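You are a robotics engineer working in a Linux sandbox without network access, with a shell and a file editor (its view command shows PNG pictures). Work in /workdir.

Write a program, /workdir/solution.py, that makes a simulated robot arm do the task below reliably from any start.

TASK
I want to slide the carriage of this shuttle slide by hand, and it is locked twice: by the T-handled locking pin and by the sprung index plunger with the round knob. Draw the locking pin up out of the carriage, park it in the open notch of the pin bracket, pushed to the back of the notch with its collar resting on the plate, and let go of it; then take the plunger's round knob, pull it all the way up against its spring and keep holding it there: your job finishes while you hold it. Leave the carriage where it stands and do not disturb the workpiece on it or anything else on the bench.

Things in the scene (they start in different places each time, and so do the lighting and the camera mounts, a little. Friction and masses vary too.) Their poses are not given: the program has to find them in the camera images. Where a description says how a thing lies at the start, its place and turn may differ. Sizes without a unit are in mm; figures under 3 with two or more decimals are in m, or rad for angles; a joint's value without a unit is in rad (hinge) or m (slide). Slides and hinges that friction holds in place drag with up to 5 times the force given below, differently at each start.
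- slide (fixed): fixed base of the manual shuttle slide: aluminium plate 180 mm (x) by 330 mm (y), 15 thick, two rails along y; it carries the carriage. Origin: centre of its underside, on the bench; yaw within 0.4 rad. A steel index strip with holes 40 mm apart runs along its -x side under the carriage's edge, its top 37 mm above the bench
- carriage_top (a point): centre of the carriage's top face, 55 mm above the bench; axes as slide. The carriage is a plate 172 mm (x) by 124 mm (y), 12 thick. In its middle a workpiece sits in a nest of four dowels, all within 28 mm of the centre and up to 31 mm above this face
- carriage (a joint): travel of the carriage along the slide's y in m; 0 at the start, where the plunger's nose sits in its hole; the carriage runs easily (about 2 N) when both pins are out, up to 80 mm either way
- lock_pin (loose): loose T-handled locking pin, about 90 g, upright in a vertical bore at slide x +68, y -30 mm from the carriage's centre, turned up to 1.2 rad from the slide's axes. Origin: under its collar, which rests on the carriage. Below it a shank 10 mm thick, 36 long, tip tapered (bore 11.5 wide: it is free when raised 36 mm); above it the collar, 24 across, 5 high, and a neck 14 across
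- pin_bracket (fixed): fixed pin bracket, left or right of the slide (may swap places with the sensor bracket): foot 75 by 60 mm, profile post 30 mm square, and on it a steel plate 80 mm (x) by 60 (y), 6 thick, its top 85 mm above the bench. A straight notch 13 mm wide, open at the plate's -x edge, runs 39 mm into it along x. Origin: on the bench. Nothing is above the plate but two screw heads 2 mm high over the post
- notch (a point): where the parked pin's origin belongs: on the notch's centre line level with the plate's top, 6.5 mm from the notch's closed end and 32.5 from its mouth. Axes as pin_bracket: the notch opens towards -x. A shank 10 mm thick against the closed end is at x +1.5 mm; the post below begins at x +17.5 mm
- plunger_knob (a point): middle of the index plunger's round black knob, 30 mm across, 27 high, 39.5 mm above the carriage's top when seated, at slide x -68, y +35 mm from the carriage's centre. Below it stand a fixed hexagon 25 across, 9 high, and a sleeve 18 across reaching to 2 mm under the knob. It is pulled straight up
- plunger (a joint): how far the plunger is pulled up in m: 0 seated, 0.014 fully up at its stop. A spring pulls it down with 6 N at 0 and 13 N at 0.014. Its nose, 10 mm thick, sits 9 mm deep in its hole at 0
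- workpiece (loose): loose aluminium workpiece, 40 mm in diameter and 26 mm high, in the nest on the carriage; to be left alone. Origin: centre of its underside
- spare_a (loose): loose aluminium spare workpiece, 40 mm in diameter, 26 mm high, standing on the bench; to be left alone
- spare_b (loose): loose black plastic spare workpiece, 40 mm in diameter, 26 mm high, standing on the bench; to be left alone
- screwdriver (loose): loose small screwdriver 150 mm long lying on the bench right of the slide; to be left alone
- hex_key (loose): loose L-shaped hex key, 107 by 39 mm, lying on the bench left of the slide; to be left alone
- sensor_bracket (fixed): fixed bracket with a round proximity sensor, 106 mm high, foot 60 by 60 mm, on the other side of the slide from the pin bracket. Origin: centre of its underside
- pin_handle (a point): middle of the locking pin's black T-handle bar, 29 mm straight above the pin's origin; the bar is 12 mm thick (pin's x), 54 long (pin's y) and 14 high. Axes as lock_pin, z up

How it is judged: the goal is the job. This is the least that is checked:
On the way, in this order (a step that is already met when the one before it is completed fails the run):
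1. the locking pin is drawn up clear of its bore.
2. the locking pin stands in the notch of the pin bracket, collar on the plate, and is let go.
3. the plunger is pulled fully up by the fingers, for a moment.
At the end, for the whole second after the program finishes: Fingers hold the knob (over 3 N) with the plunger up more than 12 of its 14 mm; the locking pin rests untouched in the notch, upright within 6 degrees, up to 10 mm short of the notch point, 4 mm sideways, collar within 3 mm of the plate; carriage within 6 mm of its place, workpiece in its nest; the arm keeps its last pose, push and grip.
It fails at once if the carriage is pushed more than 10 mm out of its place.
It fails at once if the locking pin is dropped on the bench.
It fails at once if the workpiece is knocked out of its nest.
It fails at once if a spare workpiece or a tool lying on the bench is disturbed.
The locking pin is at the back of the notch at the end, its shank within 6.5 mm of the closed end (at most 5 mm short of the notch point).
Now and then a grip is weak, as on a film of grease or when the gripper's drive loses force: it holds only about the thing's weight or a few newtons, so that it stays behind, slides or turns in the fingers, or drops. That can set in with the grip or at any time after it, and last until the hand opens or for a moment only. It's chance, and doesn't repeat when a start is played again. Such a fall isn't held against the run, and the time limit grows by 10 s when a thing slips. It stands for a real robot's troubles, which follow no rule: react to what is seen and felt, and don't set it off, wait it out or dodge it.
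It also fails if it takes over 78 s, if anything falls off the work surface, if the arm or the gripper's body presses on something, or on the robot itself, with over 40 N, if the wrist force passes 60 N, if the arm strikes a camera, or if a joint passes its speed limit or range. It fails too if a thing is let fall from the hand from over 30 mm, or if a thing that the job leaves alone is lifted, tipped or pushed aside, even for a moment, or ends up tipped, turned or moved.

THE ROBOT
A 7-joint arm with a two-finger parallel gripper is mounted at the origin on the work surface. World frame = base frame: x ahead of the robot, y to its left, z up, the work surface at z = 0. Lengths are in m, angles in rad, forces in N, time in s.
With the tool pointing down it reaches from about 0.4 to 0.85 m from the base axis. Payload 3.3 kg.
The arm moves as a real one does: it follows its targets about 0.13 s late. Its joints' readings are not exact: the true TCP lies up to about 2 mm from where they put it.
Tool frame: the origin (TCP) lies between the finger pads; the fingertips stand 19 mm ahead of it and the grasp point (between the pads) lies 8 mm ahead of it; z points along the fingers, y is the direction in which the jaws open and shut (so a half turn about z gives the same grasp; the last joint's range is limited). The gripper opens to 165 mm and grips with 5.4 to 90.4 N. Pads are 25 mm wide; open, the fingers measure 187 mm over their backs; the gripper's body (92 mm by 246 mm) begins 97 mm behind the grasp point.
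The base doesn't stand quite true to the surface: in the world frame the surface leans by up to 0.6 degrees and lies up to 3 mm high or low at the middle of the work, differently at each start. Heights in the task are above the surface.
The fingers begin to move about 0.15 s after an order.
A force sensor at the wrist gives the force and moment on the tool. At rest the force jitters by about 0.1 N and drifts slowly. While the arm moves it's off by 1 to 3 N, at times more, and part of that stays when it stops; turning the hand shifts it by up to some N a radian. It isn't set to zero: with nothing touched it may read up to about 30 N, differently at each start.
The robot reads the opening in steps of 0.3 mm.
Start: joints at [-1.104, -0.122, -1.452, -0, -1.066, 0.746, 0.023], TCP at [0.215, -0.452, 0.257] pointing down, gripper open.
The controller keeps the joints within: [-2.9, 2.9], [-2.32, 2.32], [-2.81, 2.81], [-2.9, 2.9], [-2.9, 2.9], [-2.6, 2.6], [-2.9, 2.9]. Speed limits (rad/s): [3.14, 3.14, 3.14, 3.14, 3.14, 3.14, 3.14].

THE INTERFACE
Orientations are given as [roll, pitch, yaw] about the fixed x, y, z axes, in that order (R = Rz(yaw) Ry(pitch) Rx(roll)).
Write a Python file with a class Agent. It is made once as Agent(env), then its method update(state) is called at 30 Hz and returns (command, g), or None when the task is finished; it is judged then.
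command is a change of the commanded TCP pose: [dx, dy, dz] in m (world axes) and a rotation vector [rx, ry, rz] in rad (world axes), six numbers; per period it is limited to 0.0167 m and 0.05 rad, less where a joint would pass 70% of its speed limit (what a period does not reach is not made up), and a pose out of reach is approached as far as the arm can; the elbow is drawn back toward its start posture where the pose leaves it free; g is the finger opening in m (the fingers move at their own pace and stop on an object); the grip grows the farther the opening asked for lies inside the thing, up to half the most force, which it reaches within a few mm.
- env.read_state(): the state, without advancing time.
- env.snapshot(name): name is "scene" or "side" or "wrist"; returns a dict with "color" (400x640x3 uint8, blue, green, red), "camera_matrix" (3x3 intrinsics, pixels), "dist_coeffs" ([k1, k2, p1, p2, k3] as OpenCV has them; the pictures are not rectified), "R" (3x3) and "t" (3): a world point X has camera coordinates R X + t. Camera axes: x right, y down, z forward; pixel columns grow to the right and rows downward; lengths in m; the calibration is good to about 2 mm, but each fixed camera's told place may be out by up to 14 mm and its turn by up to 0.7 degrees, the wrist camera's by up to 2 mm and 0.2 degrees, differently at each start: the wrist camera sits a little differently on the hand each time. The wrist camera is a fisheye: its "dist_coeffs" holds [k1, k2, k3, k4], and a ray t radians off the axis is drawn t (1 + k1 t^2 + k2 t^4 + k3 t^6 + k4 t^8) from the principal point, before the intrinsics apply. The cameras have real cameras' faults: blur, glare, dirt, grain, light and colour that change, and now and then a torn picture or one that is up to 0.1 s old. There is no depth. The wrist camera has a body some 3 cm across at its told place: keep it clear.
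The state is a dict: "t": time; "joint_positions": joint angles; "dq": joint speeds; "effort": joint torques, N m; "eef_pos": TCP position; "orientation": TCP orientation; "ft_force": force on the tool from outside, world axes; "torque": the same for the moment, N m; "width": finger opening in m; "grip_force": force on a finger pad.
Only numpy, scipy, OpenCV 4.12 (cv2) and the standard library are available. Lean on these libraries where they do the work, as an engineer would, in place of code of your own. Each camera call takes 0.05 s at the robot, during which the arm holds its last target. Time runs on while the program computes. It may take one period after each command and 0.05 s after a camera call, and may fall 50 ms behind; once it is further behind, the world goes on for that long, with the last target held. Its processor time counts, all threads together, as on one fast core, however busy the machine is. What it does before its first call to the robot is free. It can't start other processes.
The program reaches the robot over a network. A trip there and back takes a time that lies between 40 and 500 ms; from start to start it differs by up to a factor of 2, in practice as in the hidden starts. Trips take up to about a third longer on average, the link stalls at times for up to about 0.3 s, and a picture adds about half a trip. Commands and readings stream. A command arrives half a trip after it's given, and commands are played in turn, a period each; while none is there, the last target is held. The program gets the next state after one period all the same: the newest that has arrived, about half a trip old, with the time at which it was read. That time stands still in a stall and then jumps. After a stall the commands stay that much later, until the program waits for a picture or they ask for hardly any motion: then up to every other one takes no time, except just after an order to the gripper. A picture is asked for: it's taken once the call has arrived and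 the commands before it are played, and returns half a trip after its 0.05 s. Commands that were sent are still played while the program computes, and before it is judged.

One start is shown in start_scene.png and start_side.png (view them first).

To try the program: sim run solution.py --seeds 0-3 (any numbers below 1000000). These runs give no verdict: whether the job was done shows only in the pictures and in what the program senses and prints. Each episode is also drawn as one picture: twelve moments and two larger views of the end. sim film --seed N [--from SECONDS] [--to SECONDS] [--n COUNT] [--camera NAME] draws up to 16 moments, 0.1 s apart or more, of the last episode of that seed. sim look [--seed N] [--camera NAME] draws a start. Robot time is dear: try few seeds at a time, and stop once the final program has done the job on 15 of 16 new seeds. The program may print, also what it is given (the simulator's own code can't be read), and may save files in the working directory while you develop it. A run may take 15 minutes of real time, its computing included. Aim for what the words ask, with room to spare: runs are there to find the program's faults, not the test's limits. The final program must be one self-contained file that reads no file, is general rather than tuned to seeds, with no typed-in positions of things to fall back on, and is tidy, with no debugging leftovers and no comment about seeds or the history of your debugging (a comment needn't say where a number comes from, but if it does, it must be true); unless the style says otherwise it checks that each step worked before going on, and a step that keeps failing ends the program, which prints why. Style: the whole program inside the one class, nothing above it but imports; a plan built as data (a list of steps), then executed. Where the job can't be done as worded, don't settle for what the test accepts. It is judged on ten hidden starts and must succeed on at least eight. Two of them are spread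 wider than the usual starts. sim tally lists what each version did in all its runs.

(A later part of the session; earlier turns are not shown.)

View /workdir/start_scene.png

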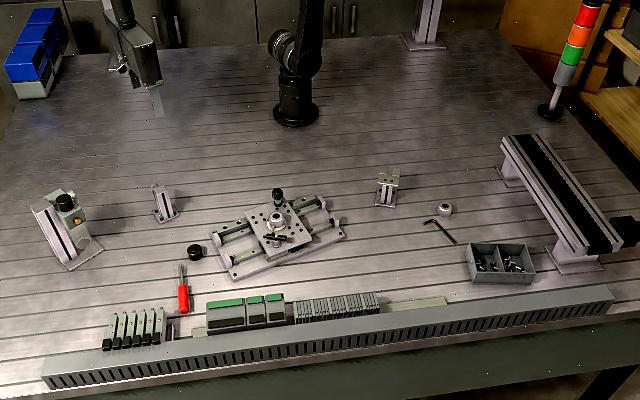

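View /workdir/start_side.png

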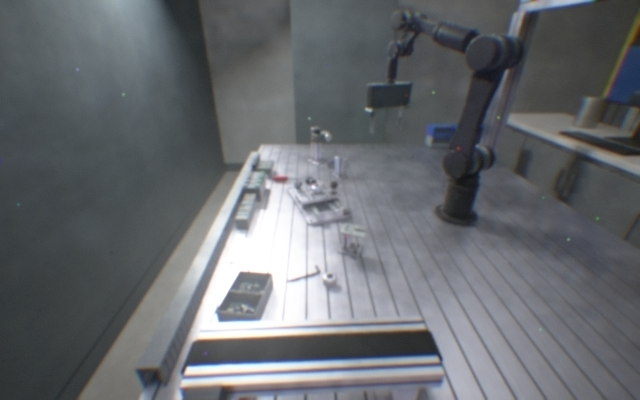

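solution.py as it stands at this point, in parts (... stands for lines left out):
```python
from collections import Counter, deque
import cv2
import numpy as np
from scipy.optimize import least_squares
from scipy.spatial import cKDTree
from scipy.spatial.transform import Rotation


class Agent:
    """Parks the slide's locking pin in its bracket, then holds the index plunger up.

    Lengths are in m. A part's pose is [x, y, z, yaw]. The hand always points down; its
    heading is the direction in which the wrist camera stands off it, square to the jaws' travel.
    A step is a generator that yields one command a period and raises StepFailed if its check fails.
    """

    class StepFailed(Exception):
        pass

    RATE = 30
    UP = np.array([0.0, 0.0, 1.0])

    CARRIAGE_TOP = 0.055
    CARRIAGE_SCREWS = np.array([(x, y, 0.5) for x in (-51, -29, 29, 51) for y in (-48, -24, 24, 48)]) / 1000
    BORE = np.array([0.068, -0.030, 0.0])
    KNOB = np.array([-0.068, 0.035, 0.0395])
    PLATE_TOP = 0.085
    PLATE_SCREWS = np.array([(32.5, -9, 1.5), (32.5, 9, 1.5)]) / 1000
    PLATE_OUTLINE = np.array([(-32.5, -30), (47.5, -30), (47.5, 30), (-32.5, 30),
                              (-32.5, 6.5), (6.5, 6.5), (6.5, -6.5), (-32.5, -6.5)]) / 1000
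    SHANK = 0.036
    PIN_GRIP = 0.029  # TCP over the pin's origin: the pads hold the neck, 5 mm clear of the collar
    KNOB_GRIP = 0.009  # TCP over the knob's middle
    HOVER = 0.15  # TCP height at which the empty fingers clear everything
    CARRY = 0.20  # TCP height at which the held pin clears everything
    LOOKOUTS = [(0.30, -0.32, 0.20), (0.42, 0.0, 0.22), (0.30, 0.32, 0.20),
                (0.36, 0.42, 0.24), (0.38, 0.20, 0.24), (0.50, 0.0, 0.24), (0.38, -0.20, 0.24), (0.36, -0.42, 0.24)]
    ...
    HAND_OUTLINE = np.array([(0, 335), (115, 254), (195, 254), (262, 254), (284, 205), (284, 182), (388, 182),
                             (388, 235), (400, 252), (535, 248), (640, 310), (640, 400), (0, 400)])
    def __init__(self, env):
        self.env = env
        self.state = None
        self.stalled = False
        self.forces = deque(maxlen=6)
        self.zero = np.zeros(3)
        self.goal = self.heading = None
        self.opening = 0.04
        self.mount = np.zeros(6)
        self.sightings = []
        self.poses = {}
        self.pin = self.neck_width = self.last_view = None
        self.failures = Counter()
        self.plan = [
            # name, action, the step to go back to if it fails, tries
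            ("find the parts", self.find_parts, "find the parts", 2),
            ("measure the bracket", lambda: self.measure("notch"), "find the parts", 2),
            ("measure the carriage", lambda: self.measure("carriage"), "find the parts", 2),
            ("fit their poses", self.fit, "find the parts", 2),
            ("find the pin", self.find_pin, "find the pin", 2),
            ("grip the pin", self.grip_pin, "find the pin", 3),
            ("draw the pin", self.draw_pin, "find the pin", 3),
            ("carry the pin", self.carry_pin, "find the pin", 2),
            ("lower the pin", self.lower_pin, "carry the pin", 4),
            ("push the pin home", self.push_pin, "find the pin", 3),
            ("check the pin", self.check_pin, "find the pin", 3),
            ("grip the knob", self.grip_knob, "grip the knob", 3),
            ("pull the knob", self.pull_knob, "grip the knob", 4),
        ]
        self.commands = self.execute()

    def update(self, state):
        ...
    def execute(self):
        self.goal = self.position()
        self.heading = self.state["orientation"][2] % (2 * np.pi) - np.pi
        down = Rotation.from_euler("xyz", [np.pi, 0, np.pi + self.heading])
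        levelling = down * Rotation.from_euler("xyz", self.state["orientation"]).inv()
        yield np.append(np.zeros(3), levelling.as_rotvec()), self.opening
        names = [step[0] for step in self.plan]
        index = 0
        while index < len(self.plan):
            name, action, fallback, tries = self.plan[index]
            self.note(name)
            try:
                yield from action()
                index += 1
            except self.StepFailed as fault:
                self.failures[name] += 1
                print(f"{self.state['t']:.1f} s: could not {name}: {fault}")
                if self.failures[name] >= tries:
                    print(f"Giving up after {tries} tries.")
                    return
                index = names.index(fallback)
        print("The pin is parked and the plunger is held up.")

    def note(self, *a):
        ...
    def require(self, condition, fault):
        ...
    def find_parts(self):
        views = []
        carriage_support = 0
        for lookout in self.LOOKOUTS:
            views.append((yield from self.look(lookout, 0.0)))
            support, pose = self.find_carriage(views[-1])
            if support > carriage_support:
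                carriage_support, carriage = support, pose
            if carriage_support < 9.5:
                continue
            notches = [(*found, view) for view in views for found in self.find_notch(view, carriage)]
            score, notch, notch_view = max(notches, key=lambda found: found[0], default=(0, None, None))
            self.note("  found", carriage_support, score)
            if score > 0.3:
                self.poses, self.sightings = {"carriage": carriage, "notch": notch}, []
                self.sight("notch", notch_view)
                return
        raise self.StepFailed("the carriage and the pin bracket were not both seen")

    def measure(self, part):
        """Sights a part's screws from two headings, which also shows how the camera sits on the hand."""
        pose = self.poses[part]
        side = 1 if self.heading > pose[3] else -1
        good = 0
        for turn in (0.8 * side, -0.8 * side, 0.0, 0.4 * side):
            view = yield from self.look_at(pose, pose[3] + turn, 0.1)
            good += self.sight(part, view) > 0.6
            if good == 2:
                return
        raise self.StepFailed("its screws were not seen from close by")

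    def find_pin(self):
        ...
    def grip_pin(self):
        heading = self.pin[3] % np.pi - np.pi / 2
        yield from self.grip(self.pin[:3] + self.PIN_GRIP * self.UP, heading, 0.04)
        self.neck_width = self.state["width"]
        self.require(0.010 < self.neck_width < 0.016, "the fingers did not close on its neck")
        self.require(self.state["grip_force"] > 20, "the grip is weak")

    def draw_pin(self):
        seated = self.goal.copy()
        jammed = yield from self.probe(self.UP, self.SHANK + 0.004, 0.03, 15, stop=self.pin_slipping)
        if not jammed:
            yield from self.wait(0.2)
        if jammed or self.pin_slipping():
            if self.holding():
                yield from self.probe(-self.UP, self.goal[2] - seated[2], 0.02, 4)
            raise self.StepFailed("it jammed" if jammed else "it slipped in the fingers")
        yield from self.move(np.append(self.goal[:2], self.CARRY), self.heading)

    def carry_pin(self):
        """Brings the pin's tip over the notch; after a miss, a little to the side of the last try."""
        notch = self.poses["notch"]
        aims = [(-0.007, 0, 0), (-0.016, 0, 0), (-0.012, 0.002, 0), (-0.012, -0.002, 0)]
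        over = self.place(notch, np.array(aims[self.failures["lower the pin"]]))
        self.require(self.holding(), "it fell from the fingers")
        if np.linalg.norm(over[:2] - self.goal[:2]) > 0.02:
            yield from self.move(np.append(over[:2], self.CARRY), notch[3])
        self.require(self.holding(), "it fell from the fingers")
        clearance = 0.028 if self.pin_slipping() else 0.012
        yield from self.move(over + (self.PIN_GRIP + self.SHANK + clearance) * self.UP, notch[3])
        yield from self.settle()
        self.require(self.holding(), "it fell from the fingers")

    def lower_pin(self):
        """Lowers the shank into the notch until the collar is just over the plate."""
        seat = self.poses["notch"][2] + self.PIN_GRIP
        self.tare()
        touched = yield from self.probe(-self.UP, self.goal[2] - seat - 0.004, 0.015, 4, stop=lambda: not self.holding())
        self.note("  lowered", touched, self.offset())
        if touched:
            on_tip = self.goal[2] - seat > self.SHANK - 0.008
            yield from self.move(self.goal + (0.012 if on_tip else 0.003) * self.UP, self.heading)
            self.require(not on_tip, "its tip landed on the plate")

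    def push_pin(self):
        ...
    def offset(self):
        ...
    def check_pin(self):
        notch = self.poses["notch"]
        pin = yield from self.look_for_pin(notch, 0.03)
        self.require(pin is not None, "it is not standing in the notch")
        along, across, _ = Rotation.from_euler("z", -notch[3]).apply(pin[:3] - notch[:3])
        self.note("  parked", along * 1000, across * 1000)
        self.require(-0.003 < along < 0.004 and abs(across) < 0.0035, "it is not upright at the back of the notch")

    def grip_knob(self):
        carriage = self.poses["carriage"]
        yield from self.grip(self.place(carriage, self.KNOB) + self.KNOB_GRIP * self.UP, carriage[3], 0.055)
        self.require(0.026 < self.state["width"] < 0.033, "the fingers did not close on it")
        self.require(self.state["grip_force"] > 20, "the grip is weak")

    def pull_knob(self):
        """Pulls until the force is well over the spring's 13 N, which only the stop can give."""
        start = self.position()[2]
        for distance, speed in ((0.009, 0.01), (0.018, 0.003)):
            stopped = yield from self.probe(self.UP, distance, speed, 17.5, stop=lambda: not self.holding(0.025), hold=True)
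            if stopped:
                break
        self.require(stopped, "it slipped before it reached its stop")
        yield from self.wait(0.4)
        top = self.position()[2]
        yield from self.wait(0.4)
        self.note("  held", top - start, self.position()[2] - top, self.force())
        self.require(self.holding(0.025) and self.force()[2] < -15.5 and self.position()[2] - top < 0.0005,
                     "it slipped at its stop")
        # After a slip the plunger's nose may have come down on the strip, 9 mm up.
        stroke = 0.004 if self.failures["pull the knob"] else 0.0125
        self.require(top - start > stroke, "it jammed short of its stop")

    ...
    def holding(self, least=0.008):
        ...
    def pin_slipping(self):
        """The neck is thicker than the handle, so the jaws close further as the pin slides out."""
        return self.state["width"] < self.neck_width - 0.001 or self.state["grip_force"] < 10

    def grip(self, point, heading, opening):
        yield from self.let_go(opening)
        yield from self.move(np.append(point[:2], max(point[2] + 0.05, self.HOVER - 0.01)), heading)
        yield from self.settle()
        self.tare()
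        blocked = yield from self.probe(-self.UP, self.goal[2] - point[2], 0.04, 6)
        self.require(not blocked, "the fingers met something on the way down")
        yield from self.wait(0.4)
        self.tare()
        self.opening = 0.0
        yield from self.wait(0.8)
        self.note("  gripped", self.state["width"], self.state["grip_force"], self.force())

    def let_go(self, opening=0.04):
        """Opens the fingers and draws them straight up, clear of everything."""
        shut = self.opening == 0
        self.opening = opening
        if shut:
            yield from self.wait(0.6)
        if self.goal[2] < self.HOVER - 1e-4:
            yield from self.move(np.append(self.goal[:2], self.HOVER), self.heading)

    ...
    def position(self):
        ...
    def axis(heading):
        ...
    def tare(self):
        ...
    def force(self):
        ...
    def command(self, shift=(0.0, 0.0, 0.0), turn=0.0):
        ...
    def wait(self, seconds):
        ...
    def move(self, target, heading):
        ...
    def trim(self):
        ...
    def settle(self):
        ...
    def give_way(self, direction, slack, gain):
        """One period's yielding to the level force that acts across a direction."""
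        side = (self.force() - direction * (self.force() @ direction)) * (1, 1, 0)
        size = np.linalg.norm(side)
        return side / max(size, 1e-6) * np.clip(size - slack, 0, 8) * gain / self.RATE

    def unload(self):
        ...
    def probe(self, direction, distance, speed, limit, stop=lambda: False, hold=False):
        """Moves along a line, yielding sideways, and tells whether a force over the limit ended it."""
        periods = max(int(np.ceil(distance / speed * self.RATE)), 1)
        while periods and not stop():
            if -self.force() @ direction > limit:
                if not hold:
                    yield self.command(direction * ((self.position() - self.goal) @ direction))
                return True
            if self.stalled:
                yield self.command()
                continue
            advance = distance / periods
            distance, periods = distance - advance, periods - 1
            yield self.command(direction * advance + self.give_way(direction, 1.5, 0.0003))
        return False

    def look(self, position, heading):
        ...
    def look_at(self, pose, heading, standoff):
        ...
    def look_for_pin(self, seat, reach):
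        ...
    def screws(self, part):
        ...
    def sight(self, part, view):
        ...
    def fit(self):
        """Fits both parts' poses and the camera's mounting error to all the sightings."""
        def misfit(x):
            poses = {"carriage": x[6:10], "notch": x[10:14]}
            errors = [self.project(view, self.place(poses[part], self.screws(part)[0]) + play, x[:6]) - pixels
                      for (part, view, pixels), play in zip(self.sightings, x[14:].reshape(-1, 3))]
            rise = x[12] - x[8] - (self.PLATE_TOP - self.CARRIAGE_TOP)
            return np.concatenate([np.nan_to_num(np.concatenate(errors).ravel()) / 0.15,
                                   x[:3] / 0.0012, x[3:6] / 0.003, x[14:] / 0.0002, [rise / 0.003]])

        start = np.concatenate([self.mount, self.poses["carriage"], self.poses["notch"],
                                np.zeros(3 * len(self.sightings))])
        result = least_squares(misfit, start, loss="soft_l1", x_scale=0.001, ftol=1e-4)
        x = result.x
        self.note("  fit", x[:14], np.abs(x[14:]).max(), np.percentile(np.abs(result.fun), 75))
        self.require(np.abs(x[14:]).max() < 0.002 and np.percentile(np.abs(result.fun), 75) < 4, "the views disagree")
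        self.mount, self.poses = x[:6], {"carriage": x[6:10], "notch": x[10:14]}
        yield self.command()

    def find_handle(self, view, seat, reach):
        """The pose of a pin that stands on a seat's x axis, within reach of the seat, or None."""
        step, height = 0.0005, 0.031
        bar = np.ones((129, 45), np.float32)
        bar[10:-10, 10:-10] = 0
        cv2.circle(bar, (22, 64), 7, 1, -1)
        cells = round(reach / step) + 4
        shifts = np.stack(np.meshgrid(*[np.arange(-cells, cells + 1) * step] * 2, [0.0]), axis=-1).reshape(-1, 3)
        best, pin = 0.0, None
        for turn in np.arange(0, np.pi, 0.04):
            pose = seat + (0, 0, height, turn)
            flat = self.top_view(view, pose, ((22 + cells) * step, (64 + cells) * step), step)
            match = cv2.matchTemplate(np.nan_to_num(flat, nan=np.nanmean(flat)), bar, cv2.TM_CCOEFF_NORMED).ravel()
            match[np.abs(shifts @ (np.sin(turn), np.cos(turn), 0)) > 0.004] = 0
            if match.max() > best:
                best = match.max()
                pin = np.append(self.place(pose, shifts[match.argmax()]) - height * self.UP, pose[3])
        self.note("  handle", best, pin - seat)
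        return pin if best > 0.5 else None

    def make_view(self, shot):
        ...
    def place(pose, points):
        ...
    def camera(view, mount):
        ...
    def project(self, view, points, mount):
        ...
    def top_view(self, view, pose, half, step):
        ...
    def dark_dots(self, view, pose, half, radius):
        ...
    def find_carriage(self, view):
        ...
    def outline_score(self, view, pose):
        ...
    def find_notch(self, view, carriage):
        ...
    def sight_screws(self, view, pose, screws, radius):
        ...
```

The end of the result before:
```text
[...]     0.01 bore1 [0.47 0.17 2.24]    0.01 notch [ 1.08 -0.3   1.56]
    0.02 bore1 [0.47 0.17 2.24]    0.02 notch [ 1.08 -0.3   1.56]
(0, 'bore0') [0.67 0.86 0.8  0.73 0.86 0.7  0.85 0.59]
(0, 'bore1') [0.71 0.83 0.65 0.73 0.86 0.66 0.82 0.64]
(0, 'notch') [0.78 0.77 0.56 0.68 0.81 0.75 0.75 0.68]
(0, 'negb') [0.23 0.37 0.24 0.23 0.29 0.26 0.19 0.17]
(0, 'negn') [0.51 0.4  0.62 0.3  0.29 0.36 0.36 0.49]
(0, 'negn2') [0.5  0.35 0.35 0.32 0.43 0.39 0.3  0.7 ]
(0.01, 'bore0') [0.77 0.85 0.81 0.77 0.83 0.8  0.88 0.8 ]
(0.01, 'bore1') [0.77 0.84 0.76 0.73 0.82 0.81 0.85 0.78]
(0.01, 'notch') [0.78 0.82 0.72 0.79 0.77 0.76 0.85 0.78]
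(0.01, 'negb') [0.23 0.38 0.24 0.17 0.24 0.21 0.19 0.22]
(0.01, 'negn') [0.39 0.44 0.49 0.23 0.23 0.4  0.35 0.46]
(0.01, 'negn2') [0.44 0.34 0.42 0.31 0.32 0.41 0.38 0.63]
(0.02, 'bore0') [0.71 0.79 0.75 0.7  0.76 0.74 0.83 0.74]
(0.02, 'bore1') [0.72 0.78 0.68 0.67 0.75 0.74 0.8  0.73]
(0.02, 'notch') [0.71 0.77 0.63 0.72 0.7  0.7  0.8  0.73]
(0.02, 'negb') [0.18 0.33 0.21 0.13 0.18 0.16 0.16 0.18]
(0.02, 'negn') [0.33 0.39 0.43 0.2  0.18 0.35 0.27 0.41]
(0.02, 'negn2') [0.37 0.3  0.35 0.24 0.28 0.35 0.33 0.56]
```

```bash
cd /workdir; cat > solution.py <<'E'
from collections import Counter, deque

import cv2
import numpy as np
from scipy.optimize import least_squares
from scipy.spatial import cKDTree
from scipy.spatial.transform import Rotation


class Agent:
    """Parks the slide's locking pin in its bracket, then holds the index plunger up.

    The parts are located by their dark screw heads in the wrist camera; all contact is felt for.
    Lengths are in m, and a part's pose is [x, y, z, yaw]. The hand always points down. Its heading
    is the direction in which the camera stands off it, square to the jaws' travel.
    A step is a generator that yields one command a period and raises StepFailed if its check fails.
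    """

    class StepFailed(Exception):
        pass

    RATE = 30
    UP = np.array([0.0, 0.0, 1.0])

    # The parts, about the centre of the carriage's top and about the notch point.
    CARRIAGE_TOP = 0.055
    BORE = np.array([0.068, -0.030, 0.0])
    KNOB = np.array([-0.068, 0.035, 0.0395])
    PLATE_TOP = 0.085
    PLATE_OUTLINE = np.array([(-32.5, -30), (47.5, -30), (47.5, 30), (-32.5, 30),
                              (-32.5, 6.5), (6.5, 6.5), (6.5, -6.5), (-32.5, -6.5)]) / 1000
    SCREWS = {"carriage": np.array([(x, y, 0.5) for x in (-51, -29, 29, 51) for y in (-48, -24, 24, 48)]) / 1000,
              "notch": np.array([(32.5, -9, 1.5), (32.5, 9, 1.5)]) / 1000}
    SCREW_RADIUS = {"carriage": 0.0044, "notch": 0.0035}
    SHANK = 0.036

    # TCP heights.
    PIN_GRIP = 0.029  # over the pin's origin: the pads hold the neck, 5 mm clear of the collar
    KNOB_GRIP = 0.009  # over the knob's middle
    HOVER = 0.155  # the empty fingers clear the slide and both brackets
    CARRY = 0.20  # so does the held pin

    # Places from which the camera sweeps the bench, until the parts are found.
    LOOKOUTS = [(0.28, -0.32, 0.21), (0.42, 0.0, 0.22), (0.28, 0.32, 0.21), (0.36, 0.44, 0.22),
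                (0.33, 0.20, 0.22), (0.50, 0.0, 0.24), (0.33, -0.20, 0.22), (0.36, -0.44, 0.22)]
    # The hand's outline in the wrist picture, in pixels, with the jaws at OPEN.
    HAND_OUTLINE = np.array([(0, 335), (115, 254), (262, 254), (284, 205), (284, 182), (388, 182),
                             (388, 235), (400, 252), (535, 248), (640, 310), (640, 400), (0, 400)])
    OPEN = 0.04

    def __init__(self, env):
        self.env = env
        self.state = None
        self.stalled = False
        self.forces = deque(maxlen=6)
        self.zero = np.zeros(3)
        self.goal = self.heading = None
        self.opening = self.OPEN
        self.mount = np.zeros(6)
        self.poses = {}
        self.sightings = []
        self.false_notches = []
        self.view = self.pin = self.neck_width = None
        self.failures = Counter()
        self.plan = [
            # name, action, the step to go on from if it fails, tries
            ("find the parts", self.find_parts, "find the parts", 2),
            ("measure the bracket", self.measure_bracket, "find the parts", 3),
            ("measure the carriage", self.measure_carriage, "find the parts", 2),
            ("find the pin", self.find_pin, "find the pin", 2),
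            ("grip the pin", self.grip_pin, "find the pin", 3),
            ("draw the pin", self.draw_pin, "find the pin", 3),
            ("carry the pin", self.carry_pin, "find the pin", 2),
            ("lower the pin", self.lower_pin, "carry the pin", 4),
            ("push the pin home", self.push_pin, "set the pin down", 3),
            ("set the pin down", self.set_pin_down, "carry the pin", 2),
            ("confirm the pin is parked", self.confirm_pin, "find the pin", 3),
            ("grip the knob", self.grip_knob, "grip the knob", 3),
            ("pull the knob", self.pull_knob, "grip the knob", 4),
        ]
        self.commands = self.execute()

    def update(self, state):
        self.stalled = self.state is not None and state["t"] == self.state["t"]
        self.state = state
        self.forces.append(np.array(state["ft_force"]))
        return next(self.commands, None)

    def execute(self):
        yield from self.take_bearings()
        names = [step[0] for step in self.plan]
        index = 0
        while index < len(self.plan):
            name, action, fallback, tries = self.plan[index]
            try:
                yield from action()
                index += 1
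            except self.StepFailed as fault:
                self.failures[name] += 1
                print(f"{self.state['t']:.1f} s: could not {name}: {fault}.")
                if self.failures[name] >= tries:
                    print(f"Giving up after {tries} tries.")
                    return
                index = names.index(fallback)
        print("The pin is parked and the plunger is held up.")

    def require(self, condition, fault):
        if not condition:
            raise self.StepFailed(fault)

    # ---- Steps

    def find_parts(self):
        """Sweeps the bench for the rough poses of the carriage and the notch."""
        carriages, notches = [], []
        for count, lookout in enumerate(self.LOOKOUTS):
            yield from self.look(lookout, 0.0)
            carriages.append(self.find_carriage(self.view))
            notches += [(score, pose, self.view) for score, pose in self.find_notches(self.view)]
            screws, carriage = max(carriages, key=lambda found: found[0])
            if screws < 9.5:
                continue
            for score, notch, view in sorted(notches, key=lambda found: -found[0]):
                on_slide = np.linalg.norm(notch[:2] - carriage[:2]) < 0.16
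                refuted = any(np.linalg.norm(notch[:2] - other[:2]) < 0.01 for other in self.false_notches)
                if score > (0.3 if count < 2 else 0.2) and not on_slide and not refuted:
                    self.poses, self.sightings = {"carriage": carriage, "notch": notch}, []
                    self.sight("notch", view)
                    return
        raise self.StepFailed("the carriage and the pin bracket were not both seen")

    def measure_bracket(self):
        yield from self.look_round("notch")
        notch = self.poses["notch"]
        close = [found for _, view, _ in self.sightings[1:] for found in self.find_notches(view)]
        if not any(score > 0.25 and np.linalg.norm(pose[:2] - notch[:2]) < 0.01 for score, pose in close):
            self.false_notches.append(notch)
            raise self.StepFailed("from close by it does not look like the notched plate")

    def measure_carriage(self):
        yield from self.look_round("carriage")
        self.require(self.fit_poses(), "the views disagree")

    def find_pin(self):
        """Finds the pin standing in its bore or, after a failed try, in the notch."""
        carriage = self.poses["carriage"]
        bore = np.append(self.place(carriage, self.BORE), carriage[3])
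        self.pin = self.find_handle(self.view, bore, 0.0) if self.pin is None else None
        seats = [(bore, 0.0), (self.poses["notch"], 0.03)]
        for seat, reach in sorted(seats, key=lambda seat: np.linalg.norm(seat[0][:2] - self.goal[:2])):
            if self.pin is None:
                self.pin = yield from self.look_for_pin(seat, reach)
        self.require(self.pin is not None, "it stands neither in its bore nor in the notch")

    def grip_pin(self):
        yield from self.grip(self.pin[:3] + self.PIN_GRIP * self.UP, self.pin[3] % np.pi - np.pi / 2, 0.014)
        self.neck_width = self.state["width"]

    def draw_pin(self):
        """Draws the pin up out of its seat, and puts it back if it jams or starts to slip."""
        seated = self.goal[2]
        jammed = yield from self.probe(self.UP, self.SHANK + 0.004, 0.03, 15, stop=self.pin_slipping)
        if jammed or self.pin_slipping():
            yield from self.probe(-self.UP, self.goal[2] - seated, 0.015, 4, stop=self.empty)
            raise self.StepFailed("it jammed" if jammed else "it slipped in the fingers")
        yield from self.move(np.append(self.goal[:2], self.CARRY), self.heading)

    def carry_pin(self):
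        """Brings the pin's tip over the notch; after a miss, over another spot."""
        notch = self.poses["notch"]
        aims = [(-0.007, 0, 0), (-0.016, 0, 0), (-0.012, 0.003, 0), (-0.012, -0.003, 0)]
        over = self.place(notch, np.array(aims[self.failures["lower the pin"]]))
        self.require(not self.empty(), "it slipped out of the fingers")
        if np.linalg.norm(over[:2] - self.goal[:2]) > 0.03:
            yield from self.move(np.append(over[:2], self.CARRY), notch[3])
        clearance = 0.028 if self.pin_slipping() else 0.012
        yield from self.move(over + (self.PIN_GRIP + self.SHANK + clearance) * self.UP, notch[3])
        yield from self.settle()
        self.require(not self.empty(), "it slipped out of the fingers")

    def lower_pin(self):
        """Lowers the shank into the notch until the collar is just over the plate."""
        seated = self.poses["notch"][2] + self.PIN_GRIP
        self.tare()
        if (yield from self.probe(-self.UP, self.goal[2] - seated - 0.004, 0.015, 4, stop=self.empty)):
            on_tip = self.goal[2] - seated > self.SHANK - 0.009
            yield from self.move(self.goal + (0.012 if on_tip else 0.004) * self.UP, self.heading)
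            self.require(not on_tip, "its tip landed on the plate")

    def push_pin(self):
        notch = self.poses["notch"]
        inward = self.axis(notch[3])
        yield from self.rest(0.5)
        self.tare()
        distance = (notch[:3] - self.goal) @ inward + 0.010
        touched = yield from self.probe(inward, distance, 0.005, 2.5, stop=self.empty)
        self.require(touched, "the notch's closed end was not felt")
        yield from self.unload()

    def set_pin_down(self):
        distance = self.goal[2] - self.poses["notch"][2] - self.PIN_GRIP + 0.013
        touched = yield from self.probe(-self.UP, distance, 0.005, 2.5, stop=self.empty)
        self.require(touched or self.empty(), "the plate was not felt under its collar")
        yield from self.let_go()

    def confirm_pin(self):
        notch = self.poses["notch"]
        pin = yield from self.look_for_pin(notch, 0.03)
        self.require(pin is not None, "it is not standing in the notch")
        self.require(-0.003 < (pin - notch)[:3] @ self.axis(notch[3]) < 0.005, "it is not at the back of the notch")

    def grip_knob(self):
        carriage = self.poses["carriage"]
        yield from self.grip(self.place(carriage, self.KNOB) + self.KNOB_GRIP * self.UP, carriage[3], 0.030)

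    def pull_knob(self):
        """Pulls until the force is well over the spring's 13 N, which takes the stop, and stays taut."""
        start = self.position()[2]
        stopped = False
        for distance, speed in ((0.009, 0.01), (0.018, 0.003)):
            stopped = stopped or (yield from self.probe(self.UP, distance, speed, 17.5, self.empty, lead=0.0005))
        self.require(stopped, "it slipped before it reached its stop")
        yield from self.wait(0.8)
        self.require(not self.empty() and self.force()[2] < -15.5, "it slipped at its stop")
        # After a slip the plunger's nose may have come down on the strip, 9 mm up.
        stroke = 0.004 if self.failures["pull the knob"] else 0.0125
        self.require(self.position()[2] - start > stroke, "it jammed short of its stop")

    # ---- Hand

    def empty(self):
        return self.state["width"] < 0.008

    def pin_slipping(self):
        """The neck is thicker than the handle, so the jaws close further as the pin slides out."""
        return self.state["width"] < self.neck_width - 0.001 or self.state["grip_force"] < 10

    def grip(self, point, heading, thickness):
        yield from self.let_go(thickness + 0.026)
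        yield from self.move(np.append(point[:2], max(point[2] + 0.045, self.HOVER - 0.015)), heading)
        self.require((yield from self.settle()), "the arm did not reach the place")
        self.tare()
        blocked = yield from self.probe(-self.UP, self.goal[2] - point[2], 0.035, 6)
        self.require(not blocked, "the fingers met something on the way down")
        yield from self.rest(0.4)
        self.tare()
        self.opening = 0.0
        yield from self.wait(1.5, until=lambda: self.state["grip_force"] > 20)
        yield from self.wait(0.2)
        self.require(abs(self.state["width"] - thickness) < 0.004, "the fingers did not close on it")
        self.require(self.state["grip_force"] > 20, "the grip is weak")

    def let_go(self, opening=OPEN):
        """Opens the fingers and draws them straight up, clear of everything."""
        shut = self.opening == 0
        self.opening = opening
        if shut:
            yield from self.wait(1.5, until=lambda: self.state["width"] > opening - 0.004)
        if self.goal[2] < self.HOVER - 0.001:
            yield from self.move(np.append(self.goal[:2], self.HOVER), self.heading)

    # ---- Motion

    @staticmethod
    def axis(heading):
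        return np.array([np.cos(heading), np.sin(heading), 0.0])

    def position(self):
        return np.array(self.state["eef_pos"], float)

    def twist_to(self, heading):
        """The rotation vector that would point the hand straight down at this heading."""
        down = Rotation.from_euler("xyz", [np.pi, 0, np.pi + heading])
        return (down * Rotation.from_euler("xyz", self.state["orientation"]).inv()).as_rotvec()

    def tare(self):
        self.zero = np.mean(self.forces, axis=0)

    def force(self):
        return (self.forces[-1] + self.forces[-2]) / 2 - self.zero

    def command(self, shift=(0.0, 0.0, 0.0), turn=0.0):
        self.goal = self.goal + shift
        self.heading += turn
        return np.append(shift, turn * self.UP), self.opening

    def take_bearings(self):
        """Takes the resting arm's pose as the commanded one, and levels the hand."""
        self.goal = self.position()
        self.heading = self.state["orientation"][2] % (2 * np.pi) - np.pi
        yield np.append(np.zeros(3), self.twist_to(self.heading)), self.opening

    def wait(self, seconds, until=lambda: False):
        """Holds still for this long, both in commands and in readings, since the link may stall."""
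        end, periods = self.state["t"] + seconds, seconds * self.RATE
        while (self.state["t"] < end or periods > 0) and not until():
            periods -= 1
            yield self.command()

    def rest(self, seconds):
        yield from self.wait(seconds)
        yield from self.wait(1.0, until=lambda: np.abs(self.state["dq"]).max() < 0.03)

    def move(self, target, heading):
        """Moves smoothly along an arc about the base, within the joints' speed limits."""
        start, end = (np.array([np.hypot(*p[:2]), np.arctan2(p[1], p[0]), p[2]]) for p in (self.goal, target))
        length, swing, turn = np.linalg.norm(target - self.goal), end[1] - start[1], heading - self.heading
        seconds = max(length / 0.27, 2 * np.sqrt(length), abs(turn) / 0.85, abs(swing) / 0.9, abs(turn - swing) / 1.1)
        shares = (1 - np.cos(np.linspace(0, np.pi, int(seconds * self.RATE) + 2))) / 2
        for share, part in zip(shares[1:], np.diff(shares)):
            radius, bearing, height = start + (end - start) * share
            yield self.command(radius * self.axis(bearing) + height * self.UP - self.goal, turn * part)

    def trim(self):
        """Makes up for motion the controller cut off, or for part of a small error: the rest is friction."""
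        target, heading = self.goal, self.heading
        error = target - self.position()
        if np.linalg.norm(error) > 0.006 or np.linalg.norm(self.twist_to(heading)) > 0.03:
            yield from self.take_bearings()
            yield from self.move(target, heading)
        else:
            yield np.append(error * (0.4, 0.4, 0.7), np.zeros(3)), self.opening

    def settle(self):
        """Lets the arm come to rest on its goal, and tells whether it did."""
        for pause, tolerance in ((0.6, 0.001), (0.35, 0.001), (0.35, 0.0015), (0.35, 0.003)):
            yield from self.rest(pause)
            if np.linalg.norm(self.goal - self.position()) < tolerance:
                return True
            yield from self.trim()
        return False

    def give_way(self, direction, slack, gain):
        """One period's yielding to the level force that acts across a direction."""
        side = (self.force() - direction * (self.force() @ direction)) * (1, 1, 0)
        size = np.linalg.norm(side)
        return side / max(size, 1e-6) * np.clip(size - slack, 0, 8) * gain / self.RATE

    def unload(self):
        """Gives way until a push is gone, so that the arm does not spring forward when it lets go."""
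        for period in range(40):
            if period > 10 and np.linalg.norm(self.force()[:2]) < 1.0:
                break
            yield self.command() if self.stalled else self.command(self.give_way(self.UP, 0.5, 0.0012))
        yield self.command((self.position() - self.goal) * (0.5, 0.5, 0))

    def probe(self, direction, distance, speed, limit, stop=lambda: False, lead=0.0):
        """Moves along a line, yielding sideways, and tells whether a force over the limit ended it.

        On contact the goal is drawn back to `lead` ahead of the arm, so that the force stops growing.
        """
        periods = max(int(np.ceil(distance / speed * self.RATE)), 1)
        advance = direction * distance / periods
        while periods and not stop():
            if -self.force() @ direction > limit:
                yield self.command(direction * ((self.position() - self.goal) @ direction + lead))
                return True
            if self.stalled:
                yield self.command()
            else:
                periods -= 1
                yield self.command(advance + self.give_way(direction, 1.5, 0.0003))
        return False

    # ---- Looking

    def look(self, position, heading):
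        yield from self.move(np.array(position), heading)
        yield from self.wait(0.35)
        self.view = self.make_view(self.env.snapshot("wrist"))
        yield self.command()
        yield from self.rest(0)
        yield from self.trim()

    def look_at(self, point, heading, standoff):
        yield from self.look(np.append(point[:2] - standoff * self.axis(heading)[:2], self.HOVER), heading)

    def look_round(self, part):
        """Sights a part's screws from two headings, which also shows how the camera sits on the hand."""
        pose = self.poses[part]
        side = 1 if self.heading > pose[3] else -1
        good = 0
        for turn, standoff in ((0.8, 0.1), (-0.8, 0.1), (0.0, 0.14), (0.4, 0.075)):
            yield from self.look_at(pose, pose[3] + side * turn, standoff)
            good += self.sight(part, self.view) > 0.6
            if good == 2:
                return
        raise self.StepFailed("its screws were not seen from close by")

    def look_for_pin(self, seat, reach):
        """Looks from either side, from where the raised handle cannot be mistaken for the dark notch."""
        yield from self.let_go()
        for aside in np.copysign(0.055, seat[1]) * np.array([-1, 1]):
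            yield from self.look_at(self.place(seat, np.array([0, aside, 0])), seat[3], 0.08)
            pin = self.find_handle(self.view, seat, reach)
            if pin is not None:
                return pin
        return None

    # ---- Camera geometry

    def make_view(self, shot):
        """A picture as log brightness, without hot pixels and NaN where the hand is, with its camera."""
        grey = cv2.cvtColor(shot["color"], cv2.COLOR_BGR2GRAY)
        ring = np.array([[1, 1, 1], [1, 0, 1], [1, 1, 1]], np.uint8)
        grey = np.clip(grey, cv2.erode(grey, ring), cv2.dilate(grey, ring))
        image = np.log(grey.astype(np.float32) + 8)
        cv2.fillPoly(image, [self.HAND_OUTLINE], np.nan)
        return {"image": image, **{key: np.array(shot[key], float) for key in ("camera_matrix", "dist_coeffs", "R", "t")}}

    @staticmethod
    def place(pose, points):
        return Rotation.from_euler("z", pose[3]).apply(points) + pose[:3]

    @staticmethod
    def camera(view, mount):
        """A view's R and t, corrected by the camera's mounting error: a shift and a rotation vector."""
        turn = Rotation.from_rotvec(mount[3:]).as_matrix()
        return turn @ view["R"], turn @ view["t"] + mount[:3]

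    def project(self, view, points, mount):
        R, t = self.camera(view, mount)
        rays = points @ R.T + t
        return cv2.fisheye.distortPoints((rays[:, :2] / rays[:, 2:])[None], view["camera_matrix"], view["dist_coeffs"])[0]

    def top_view(self, view, pose, half, step):
        """The view redrawn on the level plane through a pose: columns along its x, rows along its y."""
        R, t = self.camera(view, self.mount)
        cells = np.round(np.array(half) / step).astype(int)
        corner = self.place(pose, np.append(-cells * step, 0))
        to_ray = np.column_stack([R @ self.axis(pose[3]) * step, R @ self.axis(pose[3] + np.pi / 2) * step,
                                  R @ corner + t])
        maps = cv2.fisheye.initUndistortRectifyMap(view["camera_matrix"], view["dist_coeffs"], np.linalg.inv(to_ray),
                                                   np.eye(3), tuple(2 * cells + 1), cv2.CV_32FC1)
        return cv2.remap(view["image"], *maps, cv2.INTER_LINEAR, borderValue=np.nan)

    # ---- Recognition

    @staticmethod
    def slopes(image, blur):
        image = cv2.GaussianBlur(image, (0, 0), blur)
        return np.nan_to_num(np.dstack([cv2.Sobel(image, cv2.CV_32F, *order, scale=0.125) for order in ((1, 0), (0, 1))]))

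    def dark_dots(self, view, centre, half, radius):
        """The spots on the level plane about a point that are darker than the whole ring round them."""
        step = 0.001
        flat = cv2.GaussianBlur(self.top_view(view, np.append(centre, 0), half, step), (5, 5), 1.0)
        hidden = np.isnan(flat)
        flat[hidden] = 0
        reach = round((radius + 0.003) / step)
        ring = cv2.circle(np.zeros((2 * reach + 1,) * 2, np.uint8), (reach, reach), reach, 1)
        contrast = cv2.erode(flat, ring) - cv2.dilate(flat, cv2.getStructuringElement(cv2.MORPH_CROSS, (3, 3)))
        cells = cv2.connectedComponentsWithStats(((contrast > 0.08) & ~hidden).astype(np.uint8))[3][1:]
        return centre + np.pad((cells - np.array(flat.shape[::-1]) // 2) * step, ((0, 0), (0, 1)))

    def find_carriage(self, view):
        """The pose that puts most of the carriage's screws on dark dots, after about how many that is."""
        dots = self.dark_dots(view, np.array([0.58, 0, self.CARRIAGE_TOP]), (0.3, 0.35), self.SCREW_RADIUS["carriage"])
        best, pose = 0, None
        for yaw in np.arange(-0.8, 0.8, 0.025) if len(dots) else ():
            votes = (dots[:, None] - self.place(np.array([0, 0, 0, yaw]), self.SCREWS["carriage"])).reshape(-1, 3)
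            tree = cKDTree(votes)
            gaps = tree.query(votes, k=16, distance_upper_bound=0.005)[0]
            support = np.clip(1 - (gaps / 0.005) ** 2, 0, 1).sum(axis=1)
            if support.max() > best:
                best = support.max()
                pose = np.append(votes[tree.query_ball_point(votes[support.argmax()], 0.005)].mean(axis=0), yaw)
        return best, pose

    def find_notches(self, view):
        """An outline score and a notch pose for every pair of dots that could be the plate's screws."""
        between = self.SCREWS["notch"].mean(axis=0)
        camera = -view["R"].T @ view["t"]
        dots = self.dark_dots(view, np.append(camera[:2], self.PLATE_TOP + between[2]), (0.25, 0.3),
                              self.SCREW_RADIUS["notch"])
        found = []
        for pair in cKDTree(dots).query_pairs(0.020):
            right, left = sorted(dots[list(pair)], key=lambda dot: dot[1])
            middle, span = (left + right) / 2, left - right
            facing = np.arctan2(-span[0], span[1])
            if np.linalg.norm(span) > 0.016 and abs(facing) < 1.2:
                poses = [np.append(self.place(np.append(middle, yaw), -between), yaw)
                         for yaw in facing + np.linspace(-0.09, 0.09, 13)]
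                found.append(max(((self.outline_score(view, pose), pose) for pose in poses), key=lambda fit: fit[0]))
        return found

    def outline_score(self, view, pose):
        """How well the picture's edges follow the outline of the notched plate at a pose, up to 1."""
        step, half = 0.0005, 0.055
        slopes = np.abs(self.slopes(self.top_view(view, pose, (half, half), step), 1.0))
        corners = np.round((self.PLATE_OUTLINE + half) / step).astype(int)
        scores = []
        for ends in zip(corners, np.roll(corners, -1, axis=0)):
            (x0, y0), (x1, y1) = np.min(ends, axis=0), np.max(ends, axis=0)
            across, along = slopes[y0:y1 + 1, x0:x1 + 1].reshape(-1, 2).T[::1 if x0 == x1 else -1]
            scores.append((across - along) / (across + along + 0.008))
        return np.concatenate(scores).mean()

    def find_handle(self, view, seat, reach):
        """The pose of a pin that stands on a seat's x axis, within reach of the seat, or None."""
        step, height, slack = 0.0005, 0.031, 0.004
        bar = np.ones((129, 45), np.float32)  # the dark handle from above, with its bright cap, in a margin
        bar[10:-10, 10:-10] = 0
        cv2.circle(bar, (22, 64), 7, 1, -1)
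        template = self.slopes(bar, 1.5)
        template /= np.linalg.norm(template, axis=2).sum()
        cells = round((reach + slack) / step)
        shifts = np.stack(np.meshgrid(*[np.arange(-cells, cells + 1) * step] * 2), axis=-1).reshape(-1, 2)
        half = (np.array(bar.shape[::-1]) // 2 + cells) * step
        best, pin = 0.6, None
        for turn in np.linspace(0, np.pi, 60, endpoint=False):
            slopes = self.slopes(self.top_view(view, seat + (0, 0, height, turn), half, step), 1.5)
            slopes /= np.linalg.norm(slopes, axis=2, keepdims=True) + 0.01
            match = cv2.matchTemplate(slopes, template, cv2.TM_CCORR).ravel()
            along, across = shifts @ (np.cos(turn), -np.sin(turn)), shifts @ (np.sin(turn), np.cos(turn))
            match[np.abs(across) > slack] = 0
            if match.max() > best:
                best = match.max()
                offset = np.clip(along[match.argmax()], -reach, reach)
                pin = seat + np.append(offset * self.axis(seat[3]), turn)
        return pin

    # ---- Measurement

    def sight(self, part, view):
        """Records the pixels at which a view shows a part's screws, and returns the share that it shows."""
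        radius, step = self.SCREW_RADIUS[part], 0.0004
        expected = self.place(self.poses[part], self.SCREWS[part])
        dots = self.dark_dots(view, expected.mean(axis=0), (0.09, 0.09), radius)
        gaps, nearest = cKDTree(dots).query(expected, distance_upper_bound=0.008)
        pixels = np.full((len(expected), 2), np.nan)
        for screw in np.flatnonzero(np.isfinite(gaps)):
            dot = dots[nearest[screw]]
            patch = np.exp(self.top_view(view, np.append(dot, 0), (radius + 0.004,) * 2, step))
            offsets = (np.stack(np.indices(patch.shape)[::-1], axis=-1) - len(patch) // 2) * step
            reach = np.linalg.norm(offsets, axis=-1)
            dark, light = np.median(patch[reach < radius / 2]), np.median(patch[reach > radius + 0.002])
            if not light > dark:
                continue
            cover = np.clip(0.5 + 1.5 * ((light + dark) / 2 - patch) / (light - dark), 0, 1) * (reach < radius + 0.0025)
            if 0.65 < cover.sum() * step ** 2 / (np.pi * radius ** 2) < 1.35:
                centre = dot + np.append(np.tensordot(cover, offsets, 2) / cover.sum(), 0)
                pixels[screw] = self.project(view, centre[None], self.mount)[0]
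        self.sightings.append((part, view, pixels))
        return np.isfinite(pixels[:, 0]).mean()

    def fit_poses(self):
        """Fits both parts' poses and the camera's mounting error to the sightings; tells whether they agree.

        Each view may be off by a little play of its own. Every misfit is divided by its expected size.
        """
        def unpack(x):
            return x[:6], {"carriage": x[6:10], "notch": x[10:14]}, x[14:].reshape(-1, 3)

        def misfits(x):
            mount, poses, plays = unpack(x)
            errors = [self.project(view, self.place(poses[part], self.SCREWS[part]) + play, mount) - pixels
                      for (part, view, pixels), play in zip(self.sightings, plays)]
            lean = poses["notch"][2] - self.PLATE_TOP - (poses["carriage"][2] - self.CARRIAGE_TOP)
            return np.concatenate([np.nan_to_num(np.concatenate(errors).ravel()) / 0.15, plays.ravel() / 0.0002,
                                   mount[:3] / 0.0012, mount[3:] / 0.003, [lean / 0.003]])

        start = np.concatenate([self.mount, self.poses["carriage"], self.poses["notch"],
                                np.zeros(3 * len(self.sightings))])
        fit = least_squares(misfits, start, loss="soft_l1", x_scale=0.001, ftol=1e-4)
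        mount, poses, plays = unpack(fit.x)
        if np.abs(plays).max() > 0.002 or np.percentile(np.abs(fit.fun), 75) > 4:
            return False
        self.mount, self.poses = mount, poses
        return True
E
cat > dev/wrap.py <<'E'

Base=Agent
import pickle,time
np.set_printoptions(precision=4,suppress=True,linewidth=200)
class Agent(Base):
    def __init__(s,env):
        s.shots=[];s.tag='';s.done=set()
        class E:
            def snapshot(_,n):
                c=env.snapshot(n); c=dict(c); c['name']=s.tag; c['st']=s.state; s.shots.append(c); return c
        s.fn='data/f_%d.pkl'%(int(time.time()%1e6)*1000+int(np.random.default_rng(time.perf_counter_ns()).integers(1000))); print(s.fn)
        s.f=open(s.fn,'wb'); s.ns=0
        Base.__init__(s,E())
        def w(n,a):
            def g():
                s.tag=n; s.t0=s.state['t']; s.p0=s.position()
                yield from a()
                if n in('push the pin home','confirm the pin is parked'): pass
                if n=='measure the carriage': print(s.state['t'],s.poses,s.mount)
                if n=='pull the knob': print(s.state['t'],'rise',s.position()-s.p0,s.force(),s.state['width'])
            return g
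        s.plan=[(n,w(n,a),f,t) for n,a,f,t in s.plan]
    def find_handle(s,v,seat,reach):
        p=Base.find_handle(s,v,seat,reach)
        if reach: print(s.state['t'],'pin along',None if p is None else round((p-seat)[:3]@s.axis(seat[3])*1000,1))
        return p
    def inject(s,r): return r
    def update(s,st):
        r=Base.update(s,st)
        if r is not None: r=s.inject(r)
        pickle.dump(('L',st,s.goal,s.heading,s.tag,s.zero,s.opening),s.f)
        for c in s.shots[s.ns:]: pickle.dump(('S',c),s.f)
        s.ns=len(s.shots); s.f.flush()
        return r
E
cat > dev/injA.py <<'E'
    # pin stays behind on the first draw; knob slips on the first pull
    def inject(s,r):
        if s.tag=='draw the pin' and not s.failures['draw the pin'] and s.state['t']-s.t0>0.3:
            return r[0],(0.02 if s.state['t']-s.t0<1.3 else r[1])
        if s.tag=='pull the knob' and not s.failures['pull the knob'] and s.state['t']-s.t0>1.8: return r[0],0.0305
        return r
E
cat > dev/injB.py <<'E'
    # pin left behind during the first push
    def inject(s,r):
        if s.tag in('push the pin home','set the pin down') and not s.failures['confirm the pin is parked'] and r[1]==0: return r[0],0.02
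        return r
E
cat > dev/injC.py <<'E'
    # notch misjudged by 4.5 mm sideways
    def inject(s,r):
        if s.tag=='grip the pin' and 'x' not in s.done:
            s.done.add('x'); n=s.poses['notch']; n[:3]+=0.0045*s.axis(n[3]+np.pi/2)
        return r
E
cat > dev/go.sh <<'E'
cd /workdir; cat solution.py dev/wrap.py $2 > dev/run.py; sim run dev/run.py --seeds $1
E
bash dev/go.sh 22 dev/injA.py; bash dev/go.sh 23 dev/injB.py;  bash dev/go.sh 24 dev/injC.py
```

```text
seed 22: ran (65.24 s, 1.24 s of it while the program computed)
  peaks (forces smoothed over 0.04 s; joint_speed as a share of its limit): {'wrist_N': 30.24, 'joint_speed': 0.5}
  printed:
    data/f_223307066.pkl
    15.2083 {'carriage': array([0.5115, 0.0153, 0.0546, 0.1199]), 'notch': array([0.3913, 0.3493, 0.0843, 0.2895])} [ 0.0001  0.0001  0.      0.0002 -0.0005  0.    ]
    21.9 s: could not draw the pin: it slipped in the fingers.
    44.2417 pin along 1.5
    55.7 s: could not pull the knob: it slipped before it reached its stop.
    63.7667 rise [ 0.0001 -0.0001  0.0143] [  1.9725   0.52   -24.8031] 0.02877
    The pin is parked and the plunger is held up.
seed 22 drawn, picture: /workdir/pics/film_24_22.png
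1 run
seed 23: ran (44.38 s, 0.28 s of it while the program computed)
  peaks (forces smoothed over 0.04 s; joint_speed as a share of its limit): {'wrist_N': 8.32, 'joint_speed': 0.49}
  printed:
    data/f_223396333.pkl
    11.4333 {'carriage': array([ 0.5894, -0.0254,  0.0613, -0.3161]), 'notch': array([ 0.4505, -0.3451,  0.0915, -0.1178])} [-0.0002  0.0004  0.0001  0.0005  0.001   0.0002]
    26.6 s: could not push the pin home: the notch's closed end was not felt.
    30.1 s: could not set the pin down: the plate was not felt under its collar.
    39.1 s: could not push the pin home: the notch's closed end was not felt.
    42.7 s: could not set the pin down: the plate was not felt under its collar.
    Giving up after 2 tries.
seed 23 drawn, picture: /workdir/pics/film_25_23.png
1 run
seed 24: ran (50.19 s, 1.04 s of it while the program computed)
  peaks (forces smoothed over 0.04 s; joint_speed as a share of its limit): {'wrist_N': 29.1, 'joint_speed': 0.49}
  printed:
    data/f_223456393.pkl
    11.0333 {'carriage': array([ 0.5753, -0.0799,  0.0568,  0.0006]), 'notch': array([ 0.4314, -0.3963,  0.0837,  0.0968])} [-0.0012 -0.0016 -0.0002  0.0017 -0.0043 -0.0002]
    22.6 s: could not lower the pin: its tip landed on the plate.
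    24.9 s: could not lower the pin: its tip landed on the plate.
    27.1 s: could not lower the pin: its tip landed on the plate.
    39.875 pin along 0.5
    48.7333 rise [-0.     -0.0001  0.0143] [  0.7487  -0.5376 -24.1525] 0.02877
    The pin is parked and the plunger is held up.
seed 24 drawn, picture: /workdir/pics/film_26_24.png
1 run
```

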